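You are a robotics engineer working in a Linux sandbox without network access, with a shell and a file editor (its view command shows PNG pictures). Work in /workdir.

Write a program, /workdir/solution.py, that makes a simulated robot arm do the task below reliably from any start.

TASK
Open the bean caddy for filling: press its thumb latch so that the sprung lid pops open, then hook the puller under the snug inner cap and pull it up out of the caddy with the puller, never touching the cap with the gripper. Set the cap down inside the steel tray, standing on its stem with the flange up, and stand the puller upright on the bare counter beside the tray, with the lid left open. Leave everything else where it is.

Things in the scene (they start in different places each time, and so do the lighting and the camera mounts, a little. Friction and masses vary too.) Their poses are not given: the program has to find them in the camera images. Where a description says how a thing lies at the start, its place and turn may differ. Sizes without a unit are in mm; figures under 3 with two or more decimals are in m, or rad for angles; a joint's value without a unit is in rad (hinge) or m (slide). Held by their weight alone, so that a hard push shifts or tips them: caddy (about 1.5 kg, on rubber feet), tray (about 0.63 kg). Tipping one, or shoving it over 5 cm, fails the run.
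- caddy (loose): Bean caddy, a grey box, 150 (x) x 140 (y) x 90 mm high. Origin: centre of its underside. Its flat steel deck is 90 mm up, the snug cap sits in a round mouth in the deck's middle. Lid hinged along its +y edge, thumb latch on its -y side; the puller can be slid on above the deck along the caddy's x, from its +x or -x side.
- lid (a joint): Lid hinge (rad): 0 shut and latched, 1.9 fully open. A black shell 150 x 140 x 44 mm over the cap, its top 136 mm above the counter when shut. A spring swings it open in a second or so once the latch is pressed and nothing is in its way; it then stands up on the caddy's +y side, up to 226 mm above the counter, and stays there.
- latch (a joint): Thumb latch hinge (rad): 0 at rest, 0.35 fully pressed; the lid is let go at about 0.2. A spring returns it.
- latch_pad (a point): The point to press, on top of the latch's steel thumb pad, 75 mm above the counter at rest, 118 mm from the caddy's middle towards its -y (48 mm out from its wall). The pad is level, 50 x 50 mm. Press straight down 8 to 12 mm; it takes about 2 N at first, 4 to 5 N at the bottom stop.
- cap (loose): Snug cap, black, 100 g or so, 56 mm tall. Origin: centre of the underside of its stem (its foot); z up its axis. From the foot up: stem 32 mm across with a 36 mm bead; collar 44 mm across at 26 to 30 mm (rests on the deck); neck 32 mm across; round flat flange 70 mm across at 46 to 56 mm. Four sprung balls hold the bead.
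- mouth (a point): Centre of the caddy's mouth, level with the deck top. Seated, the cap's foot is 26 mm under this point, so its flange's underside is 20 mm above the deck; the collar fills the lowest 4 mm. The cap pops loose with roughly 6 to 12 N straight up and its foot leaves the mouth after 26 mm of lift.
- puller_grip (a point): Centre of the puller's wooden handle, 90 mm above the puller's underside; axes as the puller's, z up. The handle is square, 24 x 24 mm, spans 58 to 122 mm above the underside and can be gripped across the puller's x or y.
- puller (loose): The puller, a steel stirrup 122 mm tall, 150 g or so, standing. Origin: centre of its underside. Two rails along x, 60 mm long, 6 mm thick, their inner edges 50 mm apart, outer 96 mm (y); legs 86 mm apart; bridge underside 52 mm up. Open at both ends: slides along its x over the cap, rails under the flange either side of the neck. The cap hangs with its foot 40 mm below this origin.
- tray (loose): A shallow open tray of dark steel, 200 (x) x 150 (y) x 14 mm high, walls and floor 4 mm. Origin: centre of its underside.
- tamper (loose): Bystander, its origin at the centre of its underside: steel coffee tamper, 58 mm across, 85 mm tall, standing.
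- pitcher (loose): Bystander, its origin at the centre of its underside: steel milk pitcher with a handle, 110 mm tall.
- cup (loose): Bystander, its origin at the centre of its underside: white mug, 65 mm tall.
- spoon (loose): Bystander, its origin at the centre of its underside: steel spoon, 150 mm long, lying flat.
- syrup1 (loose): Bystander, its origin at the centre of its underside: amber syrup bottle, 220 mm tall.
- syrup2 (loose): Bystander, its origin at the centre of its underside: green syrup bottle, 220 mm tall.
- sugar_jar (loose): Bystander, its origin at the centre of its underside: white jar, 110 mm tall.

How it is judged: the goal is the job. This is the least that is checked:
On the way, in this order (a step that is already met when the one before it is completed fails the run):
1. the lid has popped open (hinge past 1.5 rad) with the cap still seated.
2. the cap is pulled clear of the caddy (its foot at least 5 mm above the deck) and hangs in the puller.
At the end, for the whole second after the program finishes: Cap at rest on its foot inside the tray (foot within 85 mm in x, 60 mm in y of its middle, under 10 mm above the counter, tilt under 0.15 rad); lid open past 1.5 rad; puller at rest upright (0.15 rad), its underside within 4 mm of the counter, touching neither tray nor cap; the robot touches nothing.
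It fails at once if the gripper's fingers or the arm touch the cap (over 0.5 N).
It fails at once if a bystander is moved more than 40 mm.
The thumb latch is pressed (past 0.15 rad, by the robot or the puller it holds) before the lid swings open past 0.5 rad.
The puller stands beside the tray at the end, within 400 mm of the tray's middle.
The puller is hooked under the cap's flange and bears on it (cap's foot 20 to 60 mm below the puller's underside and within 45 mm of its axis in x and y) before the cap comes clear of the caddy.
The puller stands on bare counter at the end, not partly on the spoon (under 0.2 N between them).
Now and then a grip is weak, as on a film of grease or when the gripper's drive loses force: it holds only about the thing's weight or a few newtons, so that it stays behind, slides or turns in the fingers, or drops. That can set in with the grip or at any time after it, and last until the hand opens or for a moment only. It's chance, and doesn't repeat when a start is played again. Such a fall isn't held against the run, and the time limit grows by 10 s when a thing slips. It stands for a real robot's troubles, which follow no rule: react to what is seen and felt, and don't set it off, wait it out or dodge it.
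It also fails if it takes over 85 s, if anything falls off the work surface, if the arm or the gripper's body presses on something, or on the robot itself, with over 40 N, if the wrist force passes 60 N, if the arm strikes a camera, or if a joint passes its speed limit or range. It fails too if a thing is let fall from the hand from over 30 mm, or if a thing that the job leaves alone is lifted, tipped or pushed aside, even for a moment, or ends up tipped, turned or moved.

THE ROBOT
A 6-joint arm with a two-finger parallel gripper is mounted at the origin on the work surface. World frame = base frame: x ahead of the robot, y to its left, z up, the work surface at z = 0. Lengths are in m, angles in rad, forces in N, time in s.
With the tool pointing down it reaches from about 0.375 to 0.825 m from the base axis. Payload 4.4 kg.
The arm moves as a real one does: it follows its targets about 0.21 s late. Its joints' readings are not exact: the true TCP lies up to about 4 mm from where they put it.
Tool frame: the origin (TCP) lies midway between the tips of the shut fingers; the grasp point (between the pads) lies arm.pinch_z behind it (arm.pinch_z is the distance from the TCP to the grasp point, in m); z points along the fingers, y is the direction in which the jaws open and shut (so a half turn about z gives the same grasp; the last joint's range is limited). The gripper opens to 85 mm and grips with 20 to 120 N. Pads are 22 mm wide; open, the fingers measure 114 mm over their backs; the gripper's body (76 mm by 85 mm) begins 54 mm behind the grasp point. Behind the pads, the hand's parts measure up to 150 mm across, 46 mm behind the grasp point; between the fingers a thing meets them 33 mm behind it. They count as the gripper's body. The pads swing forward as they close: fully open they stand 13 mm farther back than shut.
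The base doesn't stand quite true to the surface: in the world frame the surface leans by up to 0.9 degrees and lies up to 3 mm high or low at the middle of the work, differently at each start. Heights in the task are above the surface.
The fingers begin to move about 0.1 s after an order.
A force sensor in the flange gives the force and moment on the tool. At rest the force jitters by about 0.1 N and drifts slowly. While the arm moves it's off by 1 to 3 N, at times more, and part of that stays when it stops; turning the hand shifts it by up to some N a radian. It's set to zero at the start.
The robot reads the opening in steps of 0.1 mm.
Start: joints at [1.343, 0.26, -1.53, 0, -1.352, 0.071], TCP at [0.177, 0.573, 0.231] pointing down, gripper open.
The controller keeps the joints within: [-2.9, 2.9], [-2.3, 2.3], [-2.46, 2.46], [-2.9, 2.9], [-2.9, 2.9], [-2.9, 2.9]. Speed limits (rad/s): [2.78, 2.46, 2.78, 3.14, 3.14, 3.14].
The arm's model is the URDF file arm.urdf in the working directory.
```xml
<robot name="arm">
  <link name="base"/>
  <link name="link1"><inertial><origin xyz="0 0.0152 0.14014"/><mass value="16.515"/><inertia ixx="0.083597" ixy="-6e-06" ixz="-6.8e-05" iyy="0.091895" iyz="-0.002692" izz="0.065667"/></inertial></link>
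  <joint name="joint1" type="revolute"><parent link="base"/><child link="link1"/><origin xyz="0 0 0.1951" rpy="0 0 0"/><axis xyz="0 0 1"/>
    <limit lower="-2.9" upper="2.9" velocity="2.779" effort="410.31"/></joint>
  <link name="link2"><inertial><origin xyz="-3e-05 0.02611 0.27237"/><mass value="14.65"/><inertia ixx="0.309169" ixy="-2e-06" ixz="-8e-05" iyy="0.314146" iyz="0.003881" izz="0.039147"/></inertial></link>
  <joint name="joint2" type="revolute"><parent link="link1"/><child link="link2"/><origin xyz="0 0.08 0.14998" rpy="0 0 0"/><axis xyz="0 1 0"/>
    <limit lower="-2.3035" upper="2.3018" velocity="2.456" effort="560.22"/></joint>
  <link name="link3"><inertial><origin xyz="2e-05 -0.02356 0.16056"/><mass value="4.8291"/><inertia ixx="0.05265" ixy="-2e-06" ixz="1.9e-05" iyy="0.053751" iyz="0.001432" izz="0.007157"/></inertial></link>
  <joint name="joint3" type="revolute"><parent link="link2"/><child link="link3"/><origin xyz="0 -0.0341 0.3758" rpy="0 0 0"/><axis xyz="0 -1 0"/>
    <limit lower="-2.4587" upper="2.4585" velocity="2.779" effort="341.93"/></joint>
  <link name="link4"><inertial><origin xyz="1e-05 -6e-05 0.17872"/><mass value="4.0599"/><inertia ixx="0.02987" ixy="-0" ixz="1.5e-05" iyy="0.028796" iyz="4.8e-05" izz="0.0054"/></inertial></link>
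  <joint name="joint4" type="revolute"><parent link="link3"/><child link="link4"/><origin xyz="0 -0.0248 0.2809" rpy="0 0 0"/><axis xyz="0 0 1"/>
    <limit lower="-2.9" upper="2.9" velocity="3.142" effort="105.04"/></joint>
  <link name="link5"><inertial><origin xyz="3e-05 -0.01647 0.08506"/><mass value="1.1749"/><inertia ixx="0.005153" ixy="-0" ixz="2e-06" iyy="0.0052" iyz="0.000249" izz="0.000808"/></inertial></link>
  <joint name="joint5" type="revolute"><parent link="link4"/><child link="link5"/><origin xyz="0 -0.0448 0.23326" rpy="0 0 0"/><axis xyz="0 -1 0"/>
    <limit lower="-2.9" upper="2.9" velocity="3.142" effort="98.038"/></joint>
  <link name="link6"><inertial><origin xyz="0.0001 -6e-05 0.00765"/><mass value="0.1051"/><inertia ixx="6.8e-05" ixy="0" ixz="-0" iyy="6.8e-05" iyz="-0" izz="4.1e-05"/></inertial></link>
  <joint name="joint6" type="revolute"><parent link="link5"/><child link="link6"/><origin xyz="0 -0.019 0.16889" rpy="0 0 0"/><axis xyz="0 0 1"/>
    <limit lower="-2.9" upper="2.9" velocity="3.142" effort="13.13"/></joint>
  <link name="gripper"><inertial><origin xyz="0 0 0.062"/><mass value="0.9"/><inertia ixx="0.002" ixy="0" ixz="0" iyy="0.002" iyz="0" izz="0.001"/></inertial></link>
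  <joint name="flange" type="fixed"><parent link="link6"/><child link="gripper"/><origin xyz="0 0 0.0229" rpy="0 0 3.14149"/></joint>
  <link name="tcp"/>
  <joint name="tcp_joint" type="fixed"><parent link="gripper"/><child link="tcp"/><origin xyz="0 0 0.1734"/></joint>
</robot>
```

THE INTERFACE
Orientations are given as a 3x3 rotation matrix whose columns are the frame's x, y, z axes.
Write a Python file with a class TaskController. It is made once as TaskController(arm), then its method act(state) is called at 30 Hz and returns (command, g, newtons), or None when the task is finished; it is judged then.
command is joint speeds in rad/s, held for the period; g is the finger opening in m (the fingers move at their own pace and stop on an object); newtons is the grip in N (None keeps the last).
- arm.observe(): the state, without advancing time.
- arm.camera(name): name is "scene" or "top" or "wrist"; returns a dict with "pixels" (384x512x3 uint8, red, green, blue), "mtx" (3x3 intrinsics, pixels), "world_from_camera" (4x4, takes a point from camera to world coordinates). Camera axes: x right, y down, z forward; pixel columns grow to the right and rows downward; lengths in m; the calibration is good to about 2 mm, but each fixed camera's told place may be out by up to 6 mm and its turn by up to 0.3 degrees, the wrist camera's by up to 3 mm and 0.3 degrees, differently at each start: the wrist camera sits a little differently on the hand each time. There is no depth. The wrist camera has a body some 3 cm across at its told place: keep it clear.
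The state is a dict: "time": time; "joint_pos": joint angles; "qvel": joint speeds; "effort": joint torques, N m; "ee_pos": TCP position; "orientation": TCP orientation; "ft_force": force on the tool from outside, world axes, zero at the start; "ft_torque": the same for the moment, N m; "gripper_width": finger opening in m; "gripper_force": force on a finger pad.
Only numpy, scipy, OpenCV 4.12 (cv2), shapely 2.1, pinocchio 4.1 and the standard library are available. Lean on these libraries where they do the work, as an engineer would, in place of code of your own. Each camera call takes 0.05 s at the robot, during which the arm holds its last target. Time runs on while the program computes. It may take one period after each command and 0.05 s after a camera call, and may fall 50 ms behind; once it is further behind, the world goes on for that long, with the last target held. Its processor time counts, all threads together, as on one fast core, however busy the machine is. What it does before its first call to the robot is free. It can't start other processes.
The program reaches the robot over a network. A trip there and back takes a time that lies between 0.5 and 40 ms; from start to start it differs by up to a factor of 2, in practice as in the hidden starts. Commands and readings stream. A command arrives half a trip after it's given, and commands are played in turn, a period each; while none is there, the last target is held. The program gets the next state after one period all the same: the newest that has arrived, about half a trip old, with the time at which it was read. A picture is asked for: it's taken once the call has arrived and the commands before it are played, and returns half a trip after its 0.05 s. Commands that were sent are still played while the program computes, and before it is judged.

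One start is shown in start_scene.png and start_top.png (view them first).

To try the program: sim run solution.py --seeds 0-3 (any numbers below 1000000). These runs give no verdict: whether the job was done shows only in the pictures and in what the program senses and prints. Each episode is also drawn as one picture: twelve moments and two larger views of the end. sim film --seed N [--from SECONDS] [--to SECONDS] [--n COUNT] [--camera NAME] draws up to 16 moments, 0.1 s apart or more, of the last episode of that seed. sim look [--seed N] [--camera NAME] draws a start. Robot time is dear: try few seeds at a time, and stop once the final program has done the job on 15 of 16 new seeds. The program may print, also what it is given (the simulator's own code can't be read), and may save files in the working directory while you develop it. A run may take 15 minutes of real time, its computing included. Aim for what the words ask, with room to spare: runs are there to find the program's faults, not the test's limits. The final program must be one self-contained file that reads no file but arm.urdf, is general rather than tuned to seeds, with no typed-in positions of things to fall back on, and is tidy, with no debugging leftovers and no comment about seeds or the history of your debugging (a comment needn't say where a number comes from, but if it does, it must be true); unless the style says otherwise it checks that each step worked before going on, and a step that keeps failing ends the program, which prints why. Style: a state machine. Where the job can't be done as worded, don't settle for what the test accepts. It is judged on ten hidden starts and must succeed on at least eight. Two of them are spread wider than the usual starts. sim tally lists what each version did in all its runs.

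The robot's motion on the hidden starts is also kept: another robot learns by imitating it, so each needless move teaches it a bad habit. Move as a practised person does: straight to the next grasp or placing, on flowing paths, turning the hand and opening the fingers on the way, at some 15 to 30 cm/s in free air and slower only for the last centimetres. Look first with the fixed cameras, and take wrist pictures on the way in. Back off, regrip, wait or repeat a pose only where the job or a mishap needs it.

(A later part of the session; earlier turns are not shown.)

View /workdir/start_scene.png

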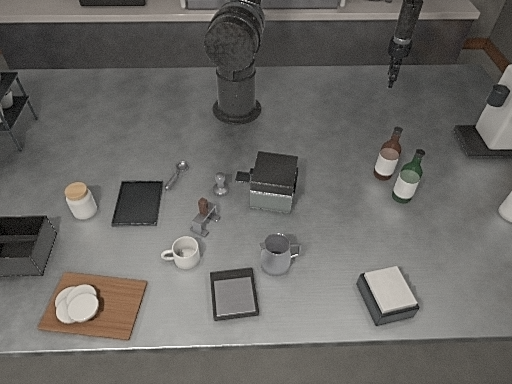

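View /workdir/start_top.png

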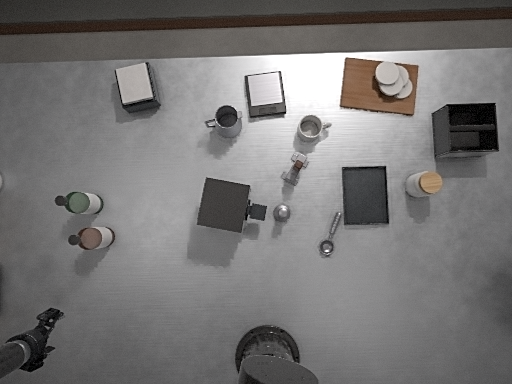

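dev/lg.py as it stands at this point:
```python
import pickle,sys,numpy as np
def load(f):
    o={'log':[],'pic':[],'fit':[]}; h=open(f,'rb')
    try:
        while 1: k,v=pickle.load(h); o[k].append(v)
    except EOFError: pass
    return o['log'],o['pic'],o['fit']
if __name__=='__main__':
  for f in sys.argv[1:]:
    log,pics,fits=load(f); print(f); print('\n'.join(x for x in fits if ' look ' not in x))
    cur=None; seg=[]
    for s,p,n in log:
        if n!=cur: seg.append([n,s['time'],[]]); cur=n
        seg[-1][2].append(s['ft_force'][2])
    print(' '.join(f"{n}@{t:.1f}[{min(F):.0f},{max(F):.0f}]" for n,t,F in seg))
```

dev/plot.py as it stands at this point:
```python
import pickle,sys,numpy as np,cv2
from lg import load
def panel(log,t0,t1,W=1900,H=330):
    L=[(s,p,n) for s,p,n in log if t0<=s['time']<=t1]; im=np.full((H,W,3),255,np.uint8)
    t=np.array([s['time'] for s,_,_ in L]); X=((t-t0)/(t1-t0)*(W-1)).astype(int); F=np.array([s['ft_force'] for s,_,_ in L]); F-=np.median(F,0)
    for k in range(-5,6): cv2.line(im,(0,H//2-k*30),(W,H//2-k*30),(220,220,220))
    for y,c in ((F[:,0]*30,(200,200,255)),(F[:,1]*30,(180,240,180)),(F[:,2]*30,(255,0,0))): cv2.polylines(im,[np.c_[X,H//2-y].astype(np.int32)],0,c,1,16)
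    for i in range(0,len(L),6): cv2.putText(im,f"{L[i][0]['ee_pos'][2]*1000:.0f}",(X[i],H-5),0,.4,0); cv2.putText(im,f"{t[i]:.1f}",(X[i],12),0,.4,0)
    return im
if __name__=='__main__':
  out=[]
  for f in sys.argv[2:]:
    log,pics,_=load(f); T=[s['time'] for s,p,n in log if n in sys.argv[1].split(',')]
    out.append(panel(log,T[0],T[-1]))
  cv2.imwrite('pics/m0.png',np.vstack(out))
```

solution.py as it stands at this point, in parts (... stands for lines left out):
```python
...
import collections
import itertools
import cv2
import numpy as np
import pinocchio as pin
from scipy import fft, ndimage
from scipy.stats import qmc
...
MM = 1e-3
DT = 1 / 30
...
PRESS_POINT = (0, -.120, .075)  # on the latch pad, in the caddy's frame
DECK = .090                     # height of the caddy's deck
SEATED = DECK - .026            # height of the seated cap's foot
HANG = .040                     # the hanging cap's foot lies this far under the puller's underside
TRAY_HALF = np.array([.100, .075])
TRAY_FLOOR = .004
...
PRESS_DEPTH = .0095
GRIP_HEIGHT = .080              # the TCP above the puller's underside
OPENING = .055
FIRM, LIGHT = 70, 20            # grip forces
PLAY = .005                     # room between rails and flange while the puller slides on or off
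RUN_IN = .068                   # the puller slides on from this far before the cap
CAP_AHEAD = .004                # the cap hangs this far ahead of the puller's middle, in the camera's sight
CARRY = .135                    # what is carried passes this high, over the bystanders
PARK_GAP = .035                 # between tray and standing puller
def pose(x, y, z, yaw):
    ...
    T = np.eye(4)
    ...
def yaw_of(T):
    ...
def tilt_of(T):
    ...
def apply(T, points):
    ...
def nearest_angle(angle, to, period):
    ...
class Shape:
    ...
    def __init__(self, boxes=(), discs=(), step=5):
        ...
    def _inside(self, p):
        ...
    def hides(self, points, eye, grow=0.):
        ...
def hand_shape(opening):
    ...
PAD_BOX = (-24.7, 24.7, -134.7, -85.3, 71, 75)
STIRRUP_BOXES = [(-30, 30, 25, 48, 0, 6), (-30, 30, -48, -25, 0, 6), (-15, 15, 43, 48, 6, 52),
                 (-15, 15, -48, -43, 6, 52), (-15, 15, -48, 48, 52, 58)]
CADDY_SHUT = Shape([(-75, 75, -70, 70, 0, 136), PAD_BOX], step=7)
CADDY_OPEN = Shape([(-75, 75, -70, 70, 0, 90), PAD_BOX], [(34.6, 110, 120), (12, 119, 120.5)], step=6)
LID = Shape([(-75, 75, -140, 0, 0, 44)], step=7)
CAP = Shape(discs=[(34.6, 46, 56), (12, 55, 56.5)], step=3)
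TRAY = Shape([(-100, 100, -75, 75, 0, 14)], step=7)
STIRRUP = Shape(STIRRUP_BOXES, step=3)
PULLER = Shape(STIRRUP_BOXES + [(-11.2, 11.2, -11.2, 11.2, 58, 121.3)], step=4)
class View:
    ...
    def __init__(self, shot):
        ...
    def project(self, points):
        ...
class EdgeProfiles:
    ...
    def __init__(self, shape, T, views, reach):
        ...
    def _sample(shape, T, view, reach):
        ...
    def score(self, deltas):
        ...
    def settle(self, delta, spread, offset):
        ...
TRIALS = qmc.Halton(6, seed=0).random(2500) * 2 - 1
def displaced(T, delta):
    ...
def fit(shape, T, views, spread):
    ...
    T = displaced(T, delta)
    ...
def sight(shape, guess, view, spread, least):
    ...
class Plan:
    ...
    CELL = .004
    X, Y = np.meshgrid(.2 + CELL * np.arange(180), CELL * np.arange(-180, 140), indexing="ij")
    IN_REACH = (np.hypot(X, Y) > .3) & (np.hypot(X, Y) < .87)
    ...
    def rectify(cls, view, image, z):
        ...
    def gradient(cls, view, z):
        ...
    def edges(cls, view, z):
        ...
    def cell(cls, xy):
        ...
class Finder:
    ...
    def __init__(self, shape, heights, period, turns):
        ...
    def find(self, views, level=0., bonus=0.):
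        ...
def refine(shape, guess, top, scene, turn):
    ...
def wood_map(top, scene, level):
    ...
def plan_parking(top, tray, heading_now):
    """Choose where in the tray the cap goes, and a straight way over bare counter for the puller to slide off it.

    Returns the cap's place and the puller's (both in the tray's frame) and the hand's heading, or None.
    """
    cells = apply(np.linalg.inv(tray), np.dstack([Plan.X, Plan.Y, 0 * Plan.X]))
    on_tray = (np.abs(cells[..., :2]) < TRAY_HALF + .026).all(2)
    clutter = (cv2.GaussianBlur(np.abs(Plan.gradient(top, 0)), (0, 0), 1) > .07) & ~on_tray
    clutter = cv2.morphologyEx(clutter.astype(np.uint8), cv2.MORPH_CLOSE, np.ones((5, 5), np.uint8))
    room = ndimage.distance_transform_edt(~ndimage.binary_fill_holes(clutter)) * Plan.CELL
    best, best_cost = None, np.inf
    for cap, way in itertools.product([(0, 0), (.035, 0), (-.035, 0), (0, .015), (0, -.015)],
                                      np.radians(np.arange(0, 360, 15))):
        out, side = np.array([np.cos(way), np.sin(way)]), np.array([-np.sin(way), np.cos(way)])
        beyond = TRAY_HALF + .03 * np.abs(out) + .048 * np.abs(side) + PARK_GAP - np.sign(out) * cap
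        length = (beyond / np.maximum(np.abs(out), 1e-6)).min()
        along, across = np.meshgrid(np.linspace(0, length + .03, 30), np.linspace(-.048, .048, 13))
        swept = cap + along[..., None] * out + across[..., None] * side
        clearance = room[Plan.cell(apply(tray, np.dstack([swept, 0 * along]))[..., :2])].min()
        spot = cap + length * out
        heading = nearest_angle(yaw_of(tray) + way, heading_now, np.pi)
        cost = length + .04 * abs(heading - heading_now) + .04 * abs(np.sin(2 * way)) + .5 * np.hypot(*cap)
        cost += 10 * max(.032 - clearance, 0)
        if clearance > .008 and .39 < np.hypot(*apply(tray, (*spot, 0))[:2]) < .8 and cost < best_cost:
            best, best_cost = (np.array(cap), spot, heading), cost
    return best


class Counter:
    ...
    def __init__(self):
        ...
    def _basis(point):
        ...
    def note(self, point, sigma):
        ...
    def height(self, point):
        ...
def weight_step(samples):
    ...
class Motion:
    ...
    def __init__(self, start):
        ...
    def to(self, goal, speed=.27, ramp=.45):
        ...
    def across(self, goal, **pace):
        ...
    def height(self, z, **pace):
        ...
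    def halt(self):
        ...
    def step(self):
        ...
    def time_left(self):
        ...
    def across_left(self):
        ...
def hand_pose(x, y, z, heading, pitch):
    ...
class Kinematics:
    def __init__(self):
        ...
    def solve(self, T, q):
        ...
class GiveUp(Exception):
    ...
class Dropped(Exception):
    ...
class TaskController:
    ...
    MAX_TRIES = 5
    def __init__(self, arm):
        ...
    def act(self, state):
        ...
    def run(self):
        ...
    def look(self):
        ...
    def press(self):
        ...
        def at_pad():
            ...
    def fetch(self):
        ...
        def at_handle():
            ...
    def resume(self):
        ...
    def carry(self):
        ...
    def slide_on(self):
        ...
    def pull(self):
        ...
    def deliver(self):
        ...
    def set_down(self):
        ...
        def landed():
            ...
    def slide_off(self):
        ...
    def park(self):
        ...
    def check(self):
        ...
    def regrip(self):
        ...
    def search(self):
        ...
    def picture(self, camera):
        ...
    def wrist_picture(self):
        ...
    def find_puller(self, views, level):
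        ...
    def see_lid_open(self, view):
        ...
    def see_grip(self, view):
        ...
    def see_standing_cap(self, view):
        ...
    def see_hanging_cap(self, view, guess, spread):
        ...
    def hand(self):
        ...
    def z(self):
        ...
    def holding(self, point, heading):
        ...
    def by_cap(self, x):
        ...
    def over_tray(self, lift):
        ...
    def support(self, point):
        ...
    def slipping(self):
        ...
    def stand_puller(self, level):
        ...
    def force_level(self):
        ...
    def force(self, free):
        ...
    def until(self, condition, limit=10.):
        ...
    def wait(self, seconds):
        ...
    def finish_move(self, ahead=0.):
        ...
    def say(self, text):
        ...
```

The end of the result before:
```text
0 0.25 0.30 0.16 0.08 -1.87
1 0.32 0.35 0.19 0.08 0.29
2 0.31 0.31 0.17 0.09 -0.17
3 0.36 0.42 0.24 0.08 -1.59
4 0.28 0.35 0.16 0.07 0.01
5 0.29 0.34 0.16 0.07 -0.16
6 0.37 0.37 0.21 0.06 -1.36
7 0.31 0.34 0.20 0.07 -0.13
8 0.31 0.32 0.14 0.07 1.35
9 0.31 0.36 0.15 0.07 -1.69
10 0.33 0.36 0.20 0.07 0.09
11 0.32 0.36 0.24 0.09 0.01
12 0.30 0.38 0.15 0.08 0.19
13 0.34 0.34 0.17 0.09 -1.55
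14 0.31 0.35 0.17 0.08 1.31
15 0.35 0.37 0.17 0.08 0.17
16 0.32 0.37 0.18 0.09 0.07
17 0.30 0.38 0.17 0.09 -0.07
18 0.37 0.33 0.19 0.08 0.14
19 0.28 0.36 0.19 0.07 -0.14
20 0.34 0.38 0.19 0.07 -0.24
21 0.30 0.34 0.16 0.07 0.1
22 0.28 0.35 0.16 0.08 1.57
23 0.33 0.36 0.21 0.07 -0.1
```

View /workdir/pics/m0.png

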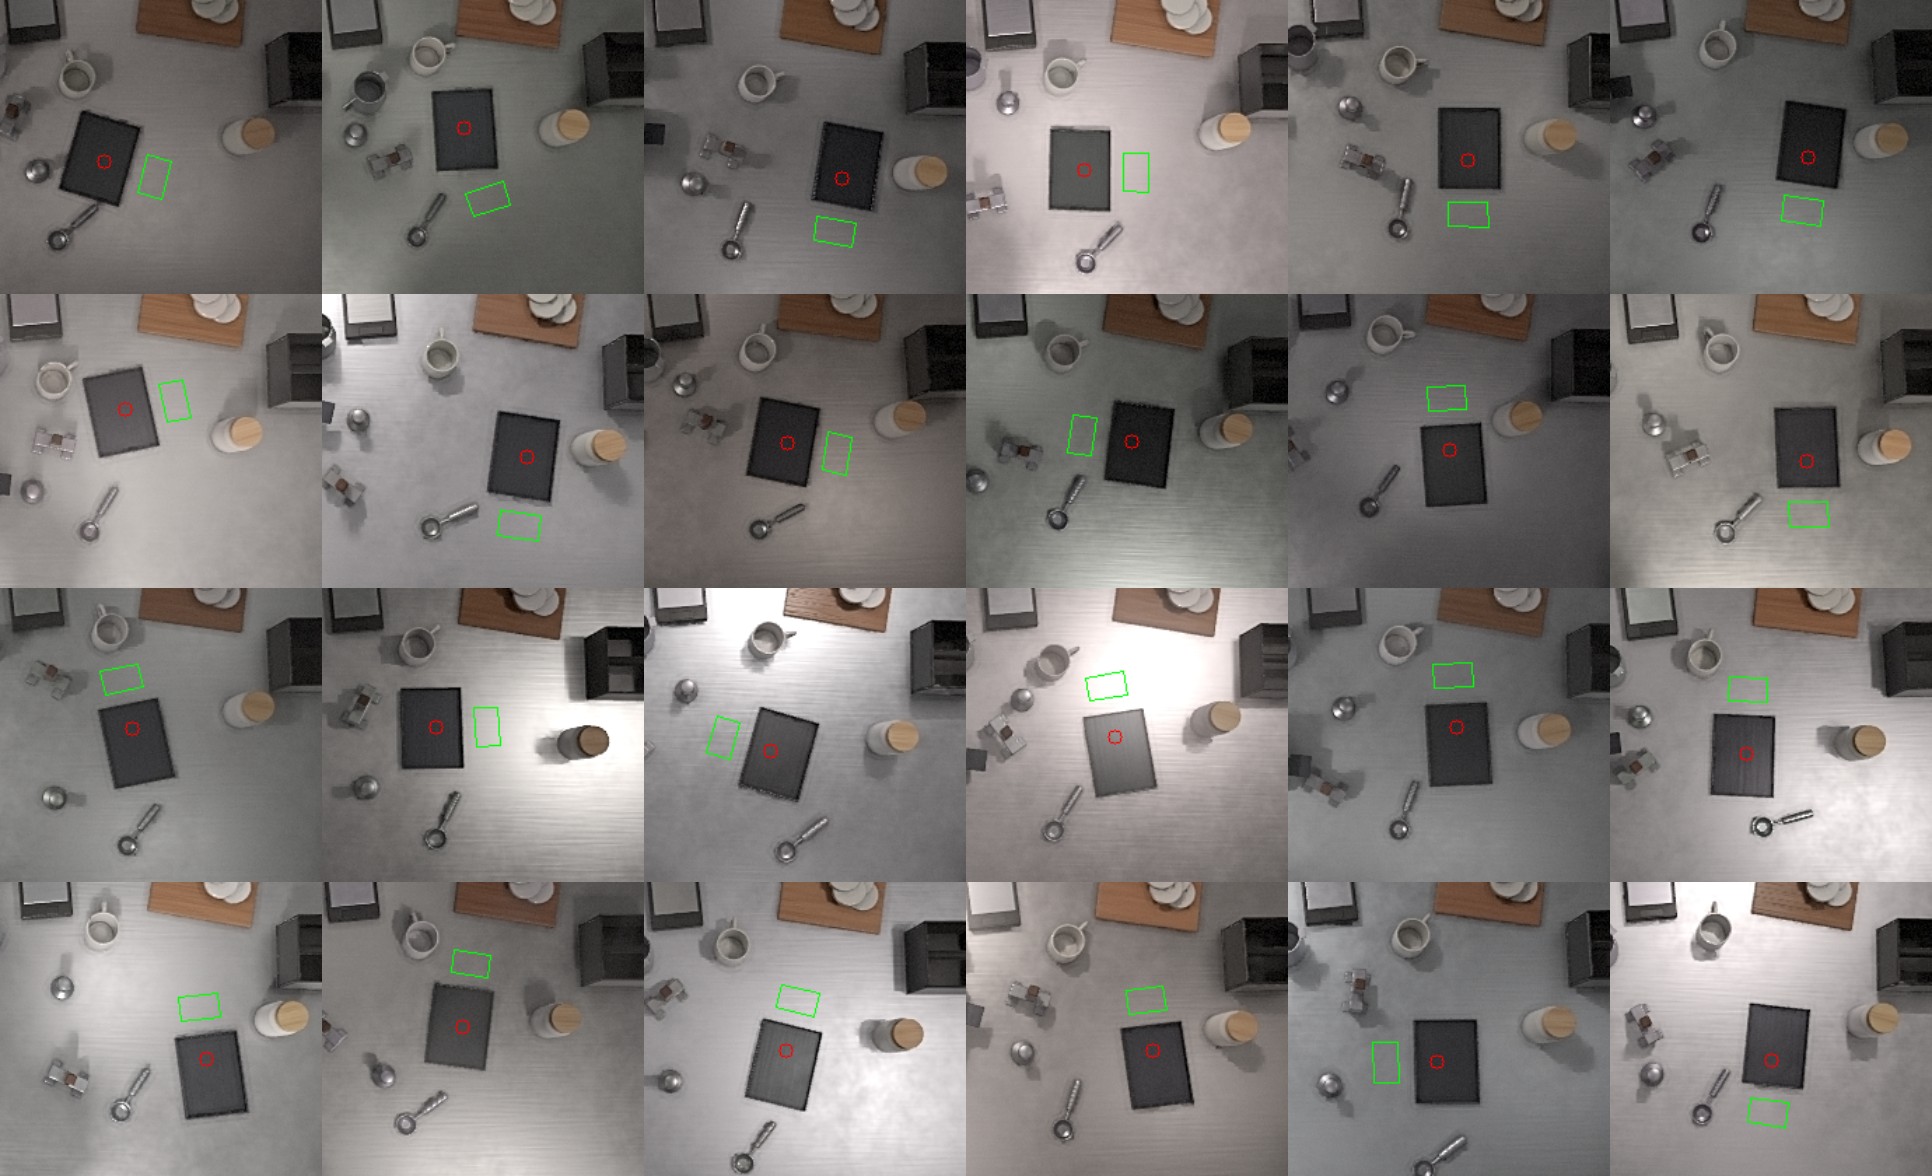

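```bash
cd /workdir; python3 - <<'E'
s=open('solution.py').read()
s=s.replace("+ .5 * np.hypot(*cap)","+ 1.5 * np.hypot(*cap)")
s=s.replace("heading = nearest_angle(yaw_of(tray) + way, heading_now, np.pi)","heading = nearest_angle(yaw_of(tray) + way, (heading_now + np.arctan2(tray[1, 3], tray[0, 3])) / 2, np.pi)")
open('solution.py','w').write(s)
E
cat > dev/go.sh <<'E'
cd /workdir; sim run ${2:-dev/wrap.py} --seeds $1 | tee /tmp/out.txt | grep -v drawn; grep drawn /tmp/out.txt | awk '{printf "%s ",$NF}'; echo
E
bash dev/go.sh 0-3; python3 dev/lg.py $(grep -o 'data/s.*pkl' /tmp/out.txt); python3 dev/plot.py set_down,slide_off,park $(grep -o 'data/s.*pkl' /tmp/out.txt)
```

View /workdir/pics/m0.png

```text
seed 0: ran (22.22 s, 0.17 s of it while the program computed)
  peaks (forces smoothed over 0.04 s; joint_speed as a share of its limit): {'wrist_N': 25.27, 'joint_speed': 0.34}
  printed:
    log data/s4482_50_0.pkl
    felt after 22 samples, 0.4 mm off expected
     20.8 s  done
seed 1: ran (23.43 s, 0.12 s of it while the program computed)
  peaks (forces smoothed over 0.04 s; joint_speed as a share of its limit): {'wrist_N': 26.35, 'joint_speed': 0.58}
  printed:
    log data/s4458_268_0.pkl
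    felt after 26 samples, -1.2 mm off expected
     22.0 s  done
seed 2: ran (23.52 s, 0.12 s of it while the program computed)
  peaks (forces smoothed over 0.04 s; joint_speed as a share of its limit): {'wrist_N': 28.25, 'joint_speed': 0.57}
  printed:
    log data/s4385_298_0.pkl
    felt after 24 samples, -0.7 mm off expected
     22.1 s  done
seed 3: ran (25.81 s, 0.07 s of it while the program computed)
  peaks (forces smoothed over 0.04 s; joint_speed as a share of its limit): {'wrist_N': 25.54, 'joint_speed': 0.52}
  printed:
    log data/s4363_206_0.pkl
    felt after 13 samples, 9.4 mm off expected
     18.6 s  the cap is still hanging
    felt after 25 samples, 0.5 mm off expected
     24.4 s  done
4 run
/workdir/pics/film_37_0.png /workdir/pics/film_37_1.png /workdir/pics/film_37_2.png /workdir/pics/film_37_3.png 
data/s4482_50_0.pkl
2.4 press CADDY_SHUT c=0.25 d=[ 0.5 -3.3  1.6] z=1.6
5.5 fetch LID c=0.35 d=[-12.2  -3.6  -1.3] z=97.4
5.5 fetch LID c=0.20 d=[-5.8  0.7  5.3] z=99.0
5.8 fetch PULLER c=0.14 d=[-0.2 -5.9 -5.2] z=-3.9
7.9 carry STIRRUP c=0.23 d=[1.  0.2 4.8] z=41.6 held=[ 1.6  0.7 76.7] p=0.007
9.4 carry STIRRUP c=0.23 d=[-0.1  0.1  0.3] z=145.2 held=[ 1.4  0.7 76.4] p=0.007
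9.4 carry CADDY_OPEN c=0.30 d=[-1.1 -0.4 -1.6] z=0.0
10.2 carry STIRRUP c=0.18 d=[-0.  -0.1  0.1] z=104.3 held=[ 1.4  0.7 76.3] p=0.008
10.2 carry CADDY_OPEN c=0.26 d=[ 0.6 -1.4  2.5] z=2.5
12.3 pull STIRRUP c=0.16 d=[ 0.  -0.1  0.4] z=115.7 held=[ 1.5  0.8 75.9] p=0.011
12.8 pull STIRRUP c=0.15 d=[ 0.2  0.2 -0.2] z=146.6 held=[ 1.7  0.6 76. ] p=0.009
12.8 pull STIRRUP c=0.15 d=[ 0.2  0.2 -0.2] z=146.6 held=[ 1.7  0.6 76. ] p=0.009
12.8 pull STIRRUP c=0.08 d=[-4.2  0.6 -2. ] z=144.7 held=[ 6.9  0.2 77.9] p=-0.090
12.8 pull STIRRUP c=0.07 d=[ 3.4 -0.3  1.4] z=148.4 held=[-4.5  1.  74.2] p=0.112
12.8 pull STIRRUP c=0.10 d=[-1.7  3.3  5.5] z=139.2 held=[-0.3 -2.4 83.4] p=-0.008
12.8 pull STIRRUP c=0.08 d=[-3.3  0.6 11.1] z=144.8 held=[ 6.5  0.2 77.8] p=-0.084
12.8 pull STIRRUP c=0.05 d=[-3.6 -2.8 -1.1] z=133.7 held=[-11.8   3.6  88.9] p=0.130
12.8 pull STIRRUP c=0.09 d=[-3.7 -1.9  8.4] z=129.2 held=[-2.4  2.7 93.4] p=-0.038
12.8 pull STIRRUP c=0.01 d=[-5.3 -0.  10.6] z=131.2 held=[ 4.5  0.8 91.4] p=-0.090
12.8 pull STIRRUP c=0.07 d=[ 4.1 -1.9  7.3] z=128.1 held=[-3.3  2.7 94.5] p=0.141
12.8 pull STIRRUP c=0.03 d=[-6.8  1.9  6.6] z=114.4 held=[ -5.6  -1.1 108.2] p=0.011
12.8 pull STIRRUP c=0.03 d=[ 4.6  2.2 -9.8] z=98.8 held=[ 16.   -1.3 123.8] p=-0.070
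12.8 pull STIRRUP c=0.07 d=[ 1.5 -4.2  5. ] z=113.1 held=[ -6.4   5.  109.5] p=0.109
12.8 pull CAP c=0.00 d=[-2.1 -2.3  0. ] z=66.5
12.8 pull CAP c=0.32 d=[-0.7 -0.7  0. ] z=106.5
14.8 deliver STIRRUP c=0.19 d=[-0.2 -0.  -0.7] z=175.6 held=[ 1.5  0.7 76.7] p=0.009
14.8 deliver CAP c=0.26 d=[-0.2  0.  -0. ] z=135.6
14.8 deliver TRAY c=0.16 d=[ 2.   2.  -2.6] z=-2.2
17.5 slide_off STIRRUP c=0.20 d=[ 0.1 -0.1  0.2] z=39.8 held=[ 1.6  0.8 76.5] p=0.011
17.5 slide_off CAP c=0.03 d=[1.7 0.9 0. ] z=-0.3
17.5 slide_off CAP c=0.07 d=[0.2 1.2 0. ] z=4.2
20.8 check PULLER c=0.20 d=[ 0.3  0.2 -1.2] z=-1.7
20.8 check CAP c=0.00 d=[-0.  0.  0.] z=4.2
20.8 check CAP c=0.12 d=[  3.4 -10.9   0. ] z=4.2
20.8 check LID c=0.35 d=[-11.5  -3.2   0.8] z=97.2
20.8 check LID c=0.19 d=[-5.2  2.5  4.8] z=99.3
press@0.0[-2,5] fetch@4.4[-2,5] carry@7.3[-4,25] slide_on@10.5[-3,-1] pull@11.6[-12,-1] deliver@12.8[-5,-0] set_down@15.7[-4,-1] slide_off@16.9[-3,-1] park@18.0[-3,0] check@19.9[-2,1] @20.8[0,0]
data/s4458_268_0.pkl
2.8 press CADDY_SHUT c=0.29 d=[ 0.7 -4.1 -6.5] z=-6.5
6.4 fetch LID c=0.33 d=[-9.7  8.8  9.9] z=74.0
6.4 fetch LID c=0.14 d=[ -2.9 -15.8  -7.1] z=78.4
6.7 fetch PULLER c=0.17 d=[-4.1 -5.   2.9] z=-0.6
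8.8 carry STIRRUP c=0.23 d=[-1.   2.2 -0.7] z=30.2 held=[-2.1 -2.6 81.8] p=0.018
10.2 carry STIRRUP c=0.26 d=[-0.1  0.1 -0.4] z=132.9 held=[-2.2 -2.7 82.2] p=0.017
10.2 carry CADDY_OPEN c=0.29 d=[-3.1  0.2  2.7] z=-3.8
11.0 carry STIRRUP c=0.19 d=[-0.2 -0.   0.2] z=101.5 held=[-2.4 -2.7 81.9] p=0.022
11.0 carry CADDY_OPEN c=0.26 d=[ 0.2 -0.2 -0.3] z=-4.1
13.1 pull STIRRUP c=0.16 d=[ 0.  -0.2  0.5] z=109.9 held=[-2.3 -2.6 81.4] p=0.024
13.6 pull STIRRUP c=0.18 d=[ 0.1  0.2 -0.4] z=138.2 held=[-2.2 -2.8 81.8] p=0.021
13.6 pull CAP c=0.03 d=[-2.3 -2.4  0. ] z=59.9
13.6 pull CAP c=0.30 d=[-0.5 -1.2  0. ] z=98.1
15.7 deliver STIRRUP c=0.17 d=[-0.  -0.1 -0.6] z=168.9 held=[-2.3 -2.7 82.4] p=0.016
15.7 deliver CAP c=0.25 d=[-0.6  0.4  0. ] z=128.9
15.7 deliver TRAY c=0.21 d=[-1.4 -7.6 -2.1] z=-3.1
18.4 slide_off STIRRUP c=0.13 d=[0.1 0.  0.3] z=31.5 held=[-2.2 -2.8 82.1] p=0.021
18.4 slide_off STIRRUP c=0.13 d=[0.1 0.  0.3] z=31.5 held=[-2.2 -2.8 82.1] p=0.021
18.4 slide_off STIRRUP c=0.06 d=[-2.7  0.9  5.8] z=37.1 held=[ 4.7 -3.7 76.5] p=-0.053
18.4 slide_off STIRRUP c=0.07 d=[5.7 0.5 4.6] z=35.8 held=[-6.1 -3.3 77.8] p=0.109
18.4 slide_off STIRRUP c=0.12 d=[-0.5 -0.2 11.2] z=29.4 held=[-2.8 -2.5 84.2] p=0.016
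18.4 slide_off STIRRUP c=0.08 d=[-3.8 -0.2 11. ] z=29.1 held=[ 2.9 -2.5 84.5] p=-0.076
18.4 slide_off STIRRUP c=0.07 d=[-5.7 -2.2 -2.9] z=16.8 held=[-18.5  -0.6  96.9] p=0.159
18.4 slide_off STIRRUP c=0.09 d=[-3.  -1.8 10.6] z=15.9 held=[-5.6 -0.9 97.7] p=-0.026
18.4 slide_off STIRRUP c=0.02 d=[-4.3 -2.1 10.5] z=15.6 held=[ 2.2 -0.6 98. ] p=-0.109
18.4 slide_off STIRRUP c=0.07 d=[-4.  -1.7 12.7] z=19.0 held=[-15.3  -1.   94.7] p=0.142
18.4 slide_off STIRRUP c=0.03 d=[-4.3  4.7  4.9] z=-2.8 held=[ -7.1  -7.4 116.4] p=0.001
18.4 slide_off STIRRUP c=0.03 d=[ 4.7  2.3 -9.7] z=-16.9 held=[ 12.7  -5.1 130.4] p=-0.066
18.4 slide_off STIRRUP c=0.02 d=[-4.3 -4.5  4.7] z=-1.9 held=[-16.7   1.7 115.5] p=0.081
18.4 slide_off CAP c=0.03 d=[-0.2 -0.5  0. ] z=-8.5
18.4 slide_off CAP c=0.23 d=[ 0.6 -0.3  0. ] z=1.4
22.0 check PULLER c=0.18 d=[-0.1 -0.6 -0.5] z=-1.6
22.0 check CAP c=0.00 d=[0. 0. 0.] z=1.4
22.0 check CAP c=0.12 d=[ 7.  -2.6  0. ] z=1.4
22.0 check LID c=0.32 d=[-7.6 11.7 11.3] z=73.1
22.0 check LID c=0.03 d=[ 2.9 -4.9 -3.9] z=84.0
press@0.0[-2,6] fetch@4.9[-3,7] carry@8.2[-4,27] slide_on@11.2[-3,-0] pull@12.3[-18,-1] deliver@13.6[-4,-0] set_down@16.7[-4,-1] slide_off@17.9[-2,-0] park@19.0[-3,0] check@21.2[-1,1] @22.0[0,0]
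data/s4385_298_0.pkl
2.8 press CADDY_SHUT c=0.27 d=[-5.8 -4.1 -5.4] z=-5.4
6.2 fetch LID c=0.34 d=[-7.5 -1.1  6.6] z=85.5
6.2 fetch LID c=0.14 d=[ 0.1  6.4 -4.4] z=82.2
6.5 fetch PULLER c=0.19 d=[ 6.8  6.2 -1.3] z=-3.4
8.6 carry STIRRUP c=0.24 d=[-0.9  0.5 -1.8] z=34.7 held=[-2.1 -0.3 82.7] p=0.010
10.0 carry STIRRUP c=0.25 d=[-0.4  0.   0.4] z=135.7 held=[-2.4 -0.3 82.3] p=0.019
10.0 carry CADDY_OPEN c=0.25 d=[-1.6 -0.5  3.1] z=-2.3
10.8 carry STIRRUP c=0.22 d=[ 0.3 -0.1  0.1] z=102.7 held=[-2.2 -0.2 82.2] p=0.016
10.8 carry CADDY_OPEN c=0.25 d=[-0.1 -0.6 -0.5] z=-2.8
12.8 pull STIRRUP c=0.18 d=[ 0.1  0.  -0.4] z=110.3 held=[-2.1 -0.2 82.6] p=0.013
13.3 pull STIRRUP c=0.19 d=[ 0.1 -0.   0.3] z=141.1 held=[-2.1 -0.2 82.2] p=0.014
13.3 pull CAP c=0.01 d=[-2.  -1.9  0. ] z=61.2
13.3 pull CAP c=0.19 d=[-0.3 -0.1  0. ] z=101.0
15.9 deliver STIRRUP c=0.18 d=[-0.2  0.  -0.4] z=170.1 held=[-2.3 -0.2 82.6] p=0.017
15.9 deliver CAP c=0.26 d=[-0.6  0.   0. ] z=130.1
15.9 deliver TRAY c=0.19 d=[10.2 11.5 -4.6] z=-11.0
18.6 slide_off STIRRUP c=0.15 d=[ 0.1  0.2 -0.3] z=24.9 held=[-2.2 -0.4 82.9] p=0.011
18.6 slide_off STIRRUP c=0.15 d=[ 0.1  0.2 -0.3] z=24.9 held=[-2.2 -0.4 82.9] p=0.011
18.6 slide_off STIRRUP c=0.08 d=[-5.3  0.1 -0.8] z=24.2 held=[ 2.6 -0.3 83.5] p=-0.074
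18.6 slide_off STIRRUP c=0.07 d=[5.4 0.4 2. ] z=27.2 held=[-6.8 -0.7 80.6] p=0.096
18.6 slide_off STIRRUP c=0.15 d=[ 0.1  0.2 12.6] z=24.7 held=[-2.2 -0.4 83. ] p=0.009
18.6 slide_off STIRRUP c=0.08 d=[-5.2 -0.1 10.4] z=22.4 held=[ 1.6 -0.1 85.3] p=-0.068
18.6 slide_off STIRRUP c=0.06 d=[ 4.5 -0.8  6. ] z=18.3 held=[-7.4  0.6 89.5] p=0.050
18.6 slide_off STIRRUP c=0.09 d=[-4.4 -2.4  7.6] z=6.8 held=[ -7.    2.2 100.9] p=-0.030
18.6 slide_off STIRRUP c=0.03 d=[-4.  -2.9  4.8] z=3.9 held=[  3.    2.7 103.8] p=-0.054
18.6 slide_off STIRRUP c=0.06 d=[-1.2 -2.5  6.3] z=6.3 held=[-13.3   2.3 101.6] p=0.064
18.6 slide_off STIRRUP c=0.04 d=[-1.9  1.9  0.9] z=-12.9 held=[ -4.8  -2.1 120.6] p=0.019
18.6 slide_off STIRRUP c=0.03 d=[-0.3 -1.3  7.3] z=-6.4 held=[  6.3   1.1 114. ] p=-0.123
18.6 slide_off STIRRUP c=0.08 d=[ 0.3 -4.3  5.8] z=-7.4 held=[-12.    4.1 115.2] p=0.148
18.6 slide_off CAP c=0.02 d=[0.  0.1 0. ] z=-15.2
18.6 slide_off CAP c=0.21 d=[ 0.7 -0.2  0. ] z=-4.5
22.1 check PULLER c=0.20 d=[ 0.1 -1.8 -2.2] z=-10.4
22.1 check CAP c=0.22 d=[1.3 0.4 0. ] z=-4.5
22.1 check CAP c=0.11 d=[2.7 8.  0. ] z=-4.5
22.1 check LID c=0.34 d=[-5.3  1.5  8.4] z=85.0
22.1 check LID c=0.13 d=[ 3.   7.1 -5.9] z=83.3
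press@0.0[-2,5] fetch@4.8[-2,5] carry@8.0[-4,29] slide_on@11.0[-3,-1] pull@12.1[-17,-1] deliver@13.3[-5,-0] set_down@16.9[-4,-1] slide_off@18.1[-3,-1] park@19.1[-3,0] check@21.3[-2,2] @22.1[1,1]
data/s4363_206_0.pkl
2.6 press CADDY_SHUT c=0.35 d=[-0.9  1.8 -2.9] z=-2.9
6.1 fetch LID c=0.30 d=[-9.1  6.6  5.3] z=81.2
6.1 fetch LID c=0.13 d=[ -5.5 -10.7  -3.6] z=85.5
6.4 fetch PULLER c=0.19 d=[ 4.3 -2.2 -1. ] z=-2.9
8.5 carry STIRRUP c=0.24 d=[-0.   0.9 -1.3] z=34.6 held=[-1.1 -0.7 82.3] p=-0.003
10.2 carry STIRRUP c=0.23 d=[-0.1 -0.   0. ] z=134.5 held=[-1.1 -0.6 82.3] p=0.001
10.2 carry CADDY_OPEN c=0.29 d=[-0.1 -0.   0.6] z=-2.3
11.0 carry STIRRUP c=0.23 d=[0.3 0.1 0.2] z=103.2 held=[-0.8 -0.7 82.2] p=-0.001
11.0 carry CADDY_OPEN c=0.29 d=[-0.  -0.1 -0.4] z=-2.7
13.0 pull STIRRUP c=0.20 d=[-0.2  0.  -0.4] z=109.8 held=[-1.  -0.7 82.5] p=-0.002
13.5 pull STIRRUP c=0.20 d=[0.1 0.  0.1] z=139.2 held=[-0.9 -0.7 82.4] p=-0.001
13.5 pull CAP c=-0.03 d=[-1.5 -1.7  0. ] z=61.3
13.5 pull CAP c=0.23 d=[-0.2 -1.  -0. ] z=99.2
16.2 deliver STIRRUP c=0.22 d=[-0.1 -0.1 -0.1] z=170.0 held=[-1.1 -0.6 82.5] p=-0.003
16.2 deliver CAP c=0.27 d=[-1.   0.8  0. ] z=130.0
16.2 deliver TRAY c=0.20 d=[-5.1  1.9 -4.8] z=-9.3
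18.6 slide_off STIRRUP c=0.20 d=[0.2 0.  0.7] z=42.3 held=[-0.9 -0.6 81.7] p=-0.002
18.6 slide_off CAP c=0.25 d=[-0.3 -0.2  0. ] z=2.3
18.6 slide_off CAP c=0.01 d=[-1.6  0.2  0. ] z=7.7
20.9 slide_off STIRRUP c=0.18 d=[ 0.   0.1 -0.1] z=33.7 held=[-0.8 -0.7 81.8] p=-0.002
20.9 slide_off CAP c=0.02 d=[ 0.  -0.5  0. ] z=-6.3
20.9 slide_off CAP c=0.23 d=[-0.3 -1.   0. ] z=1.2
24.4 check PULLER c=0.17 d=[ 0.   0.4 -3. ] z=-7.0
24.4 check CAP c=0.22 d=[ 0.4 -0.7  0. ] z=1.2
24.4 check CAP c=0.16 d=[ 4.2 -1.   0. ] z=1.2
24.4 check LID c=0.28 d=[-7.8  6.1  4.3] z=82.1
24.4 check LID c=0.11 d=[ -1.2 -10.6  -5.8] z=83.5
press@0.0[-2,5] fetch@4.7[-2,5] carry@7.9[-3,26] slide_on@11.2[-3,-1] pull@12.3[-17,-1] deliver@13.5[-5,-1] set_down@17.2[-5,-2] slide_off@18.1[-4,-2] set_down@19.4[-3,-2] slide_off@20.4[-3,-1] park@21.4[-3,1] check@23.6[-3,0] @24.4[0,0]
```

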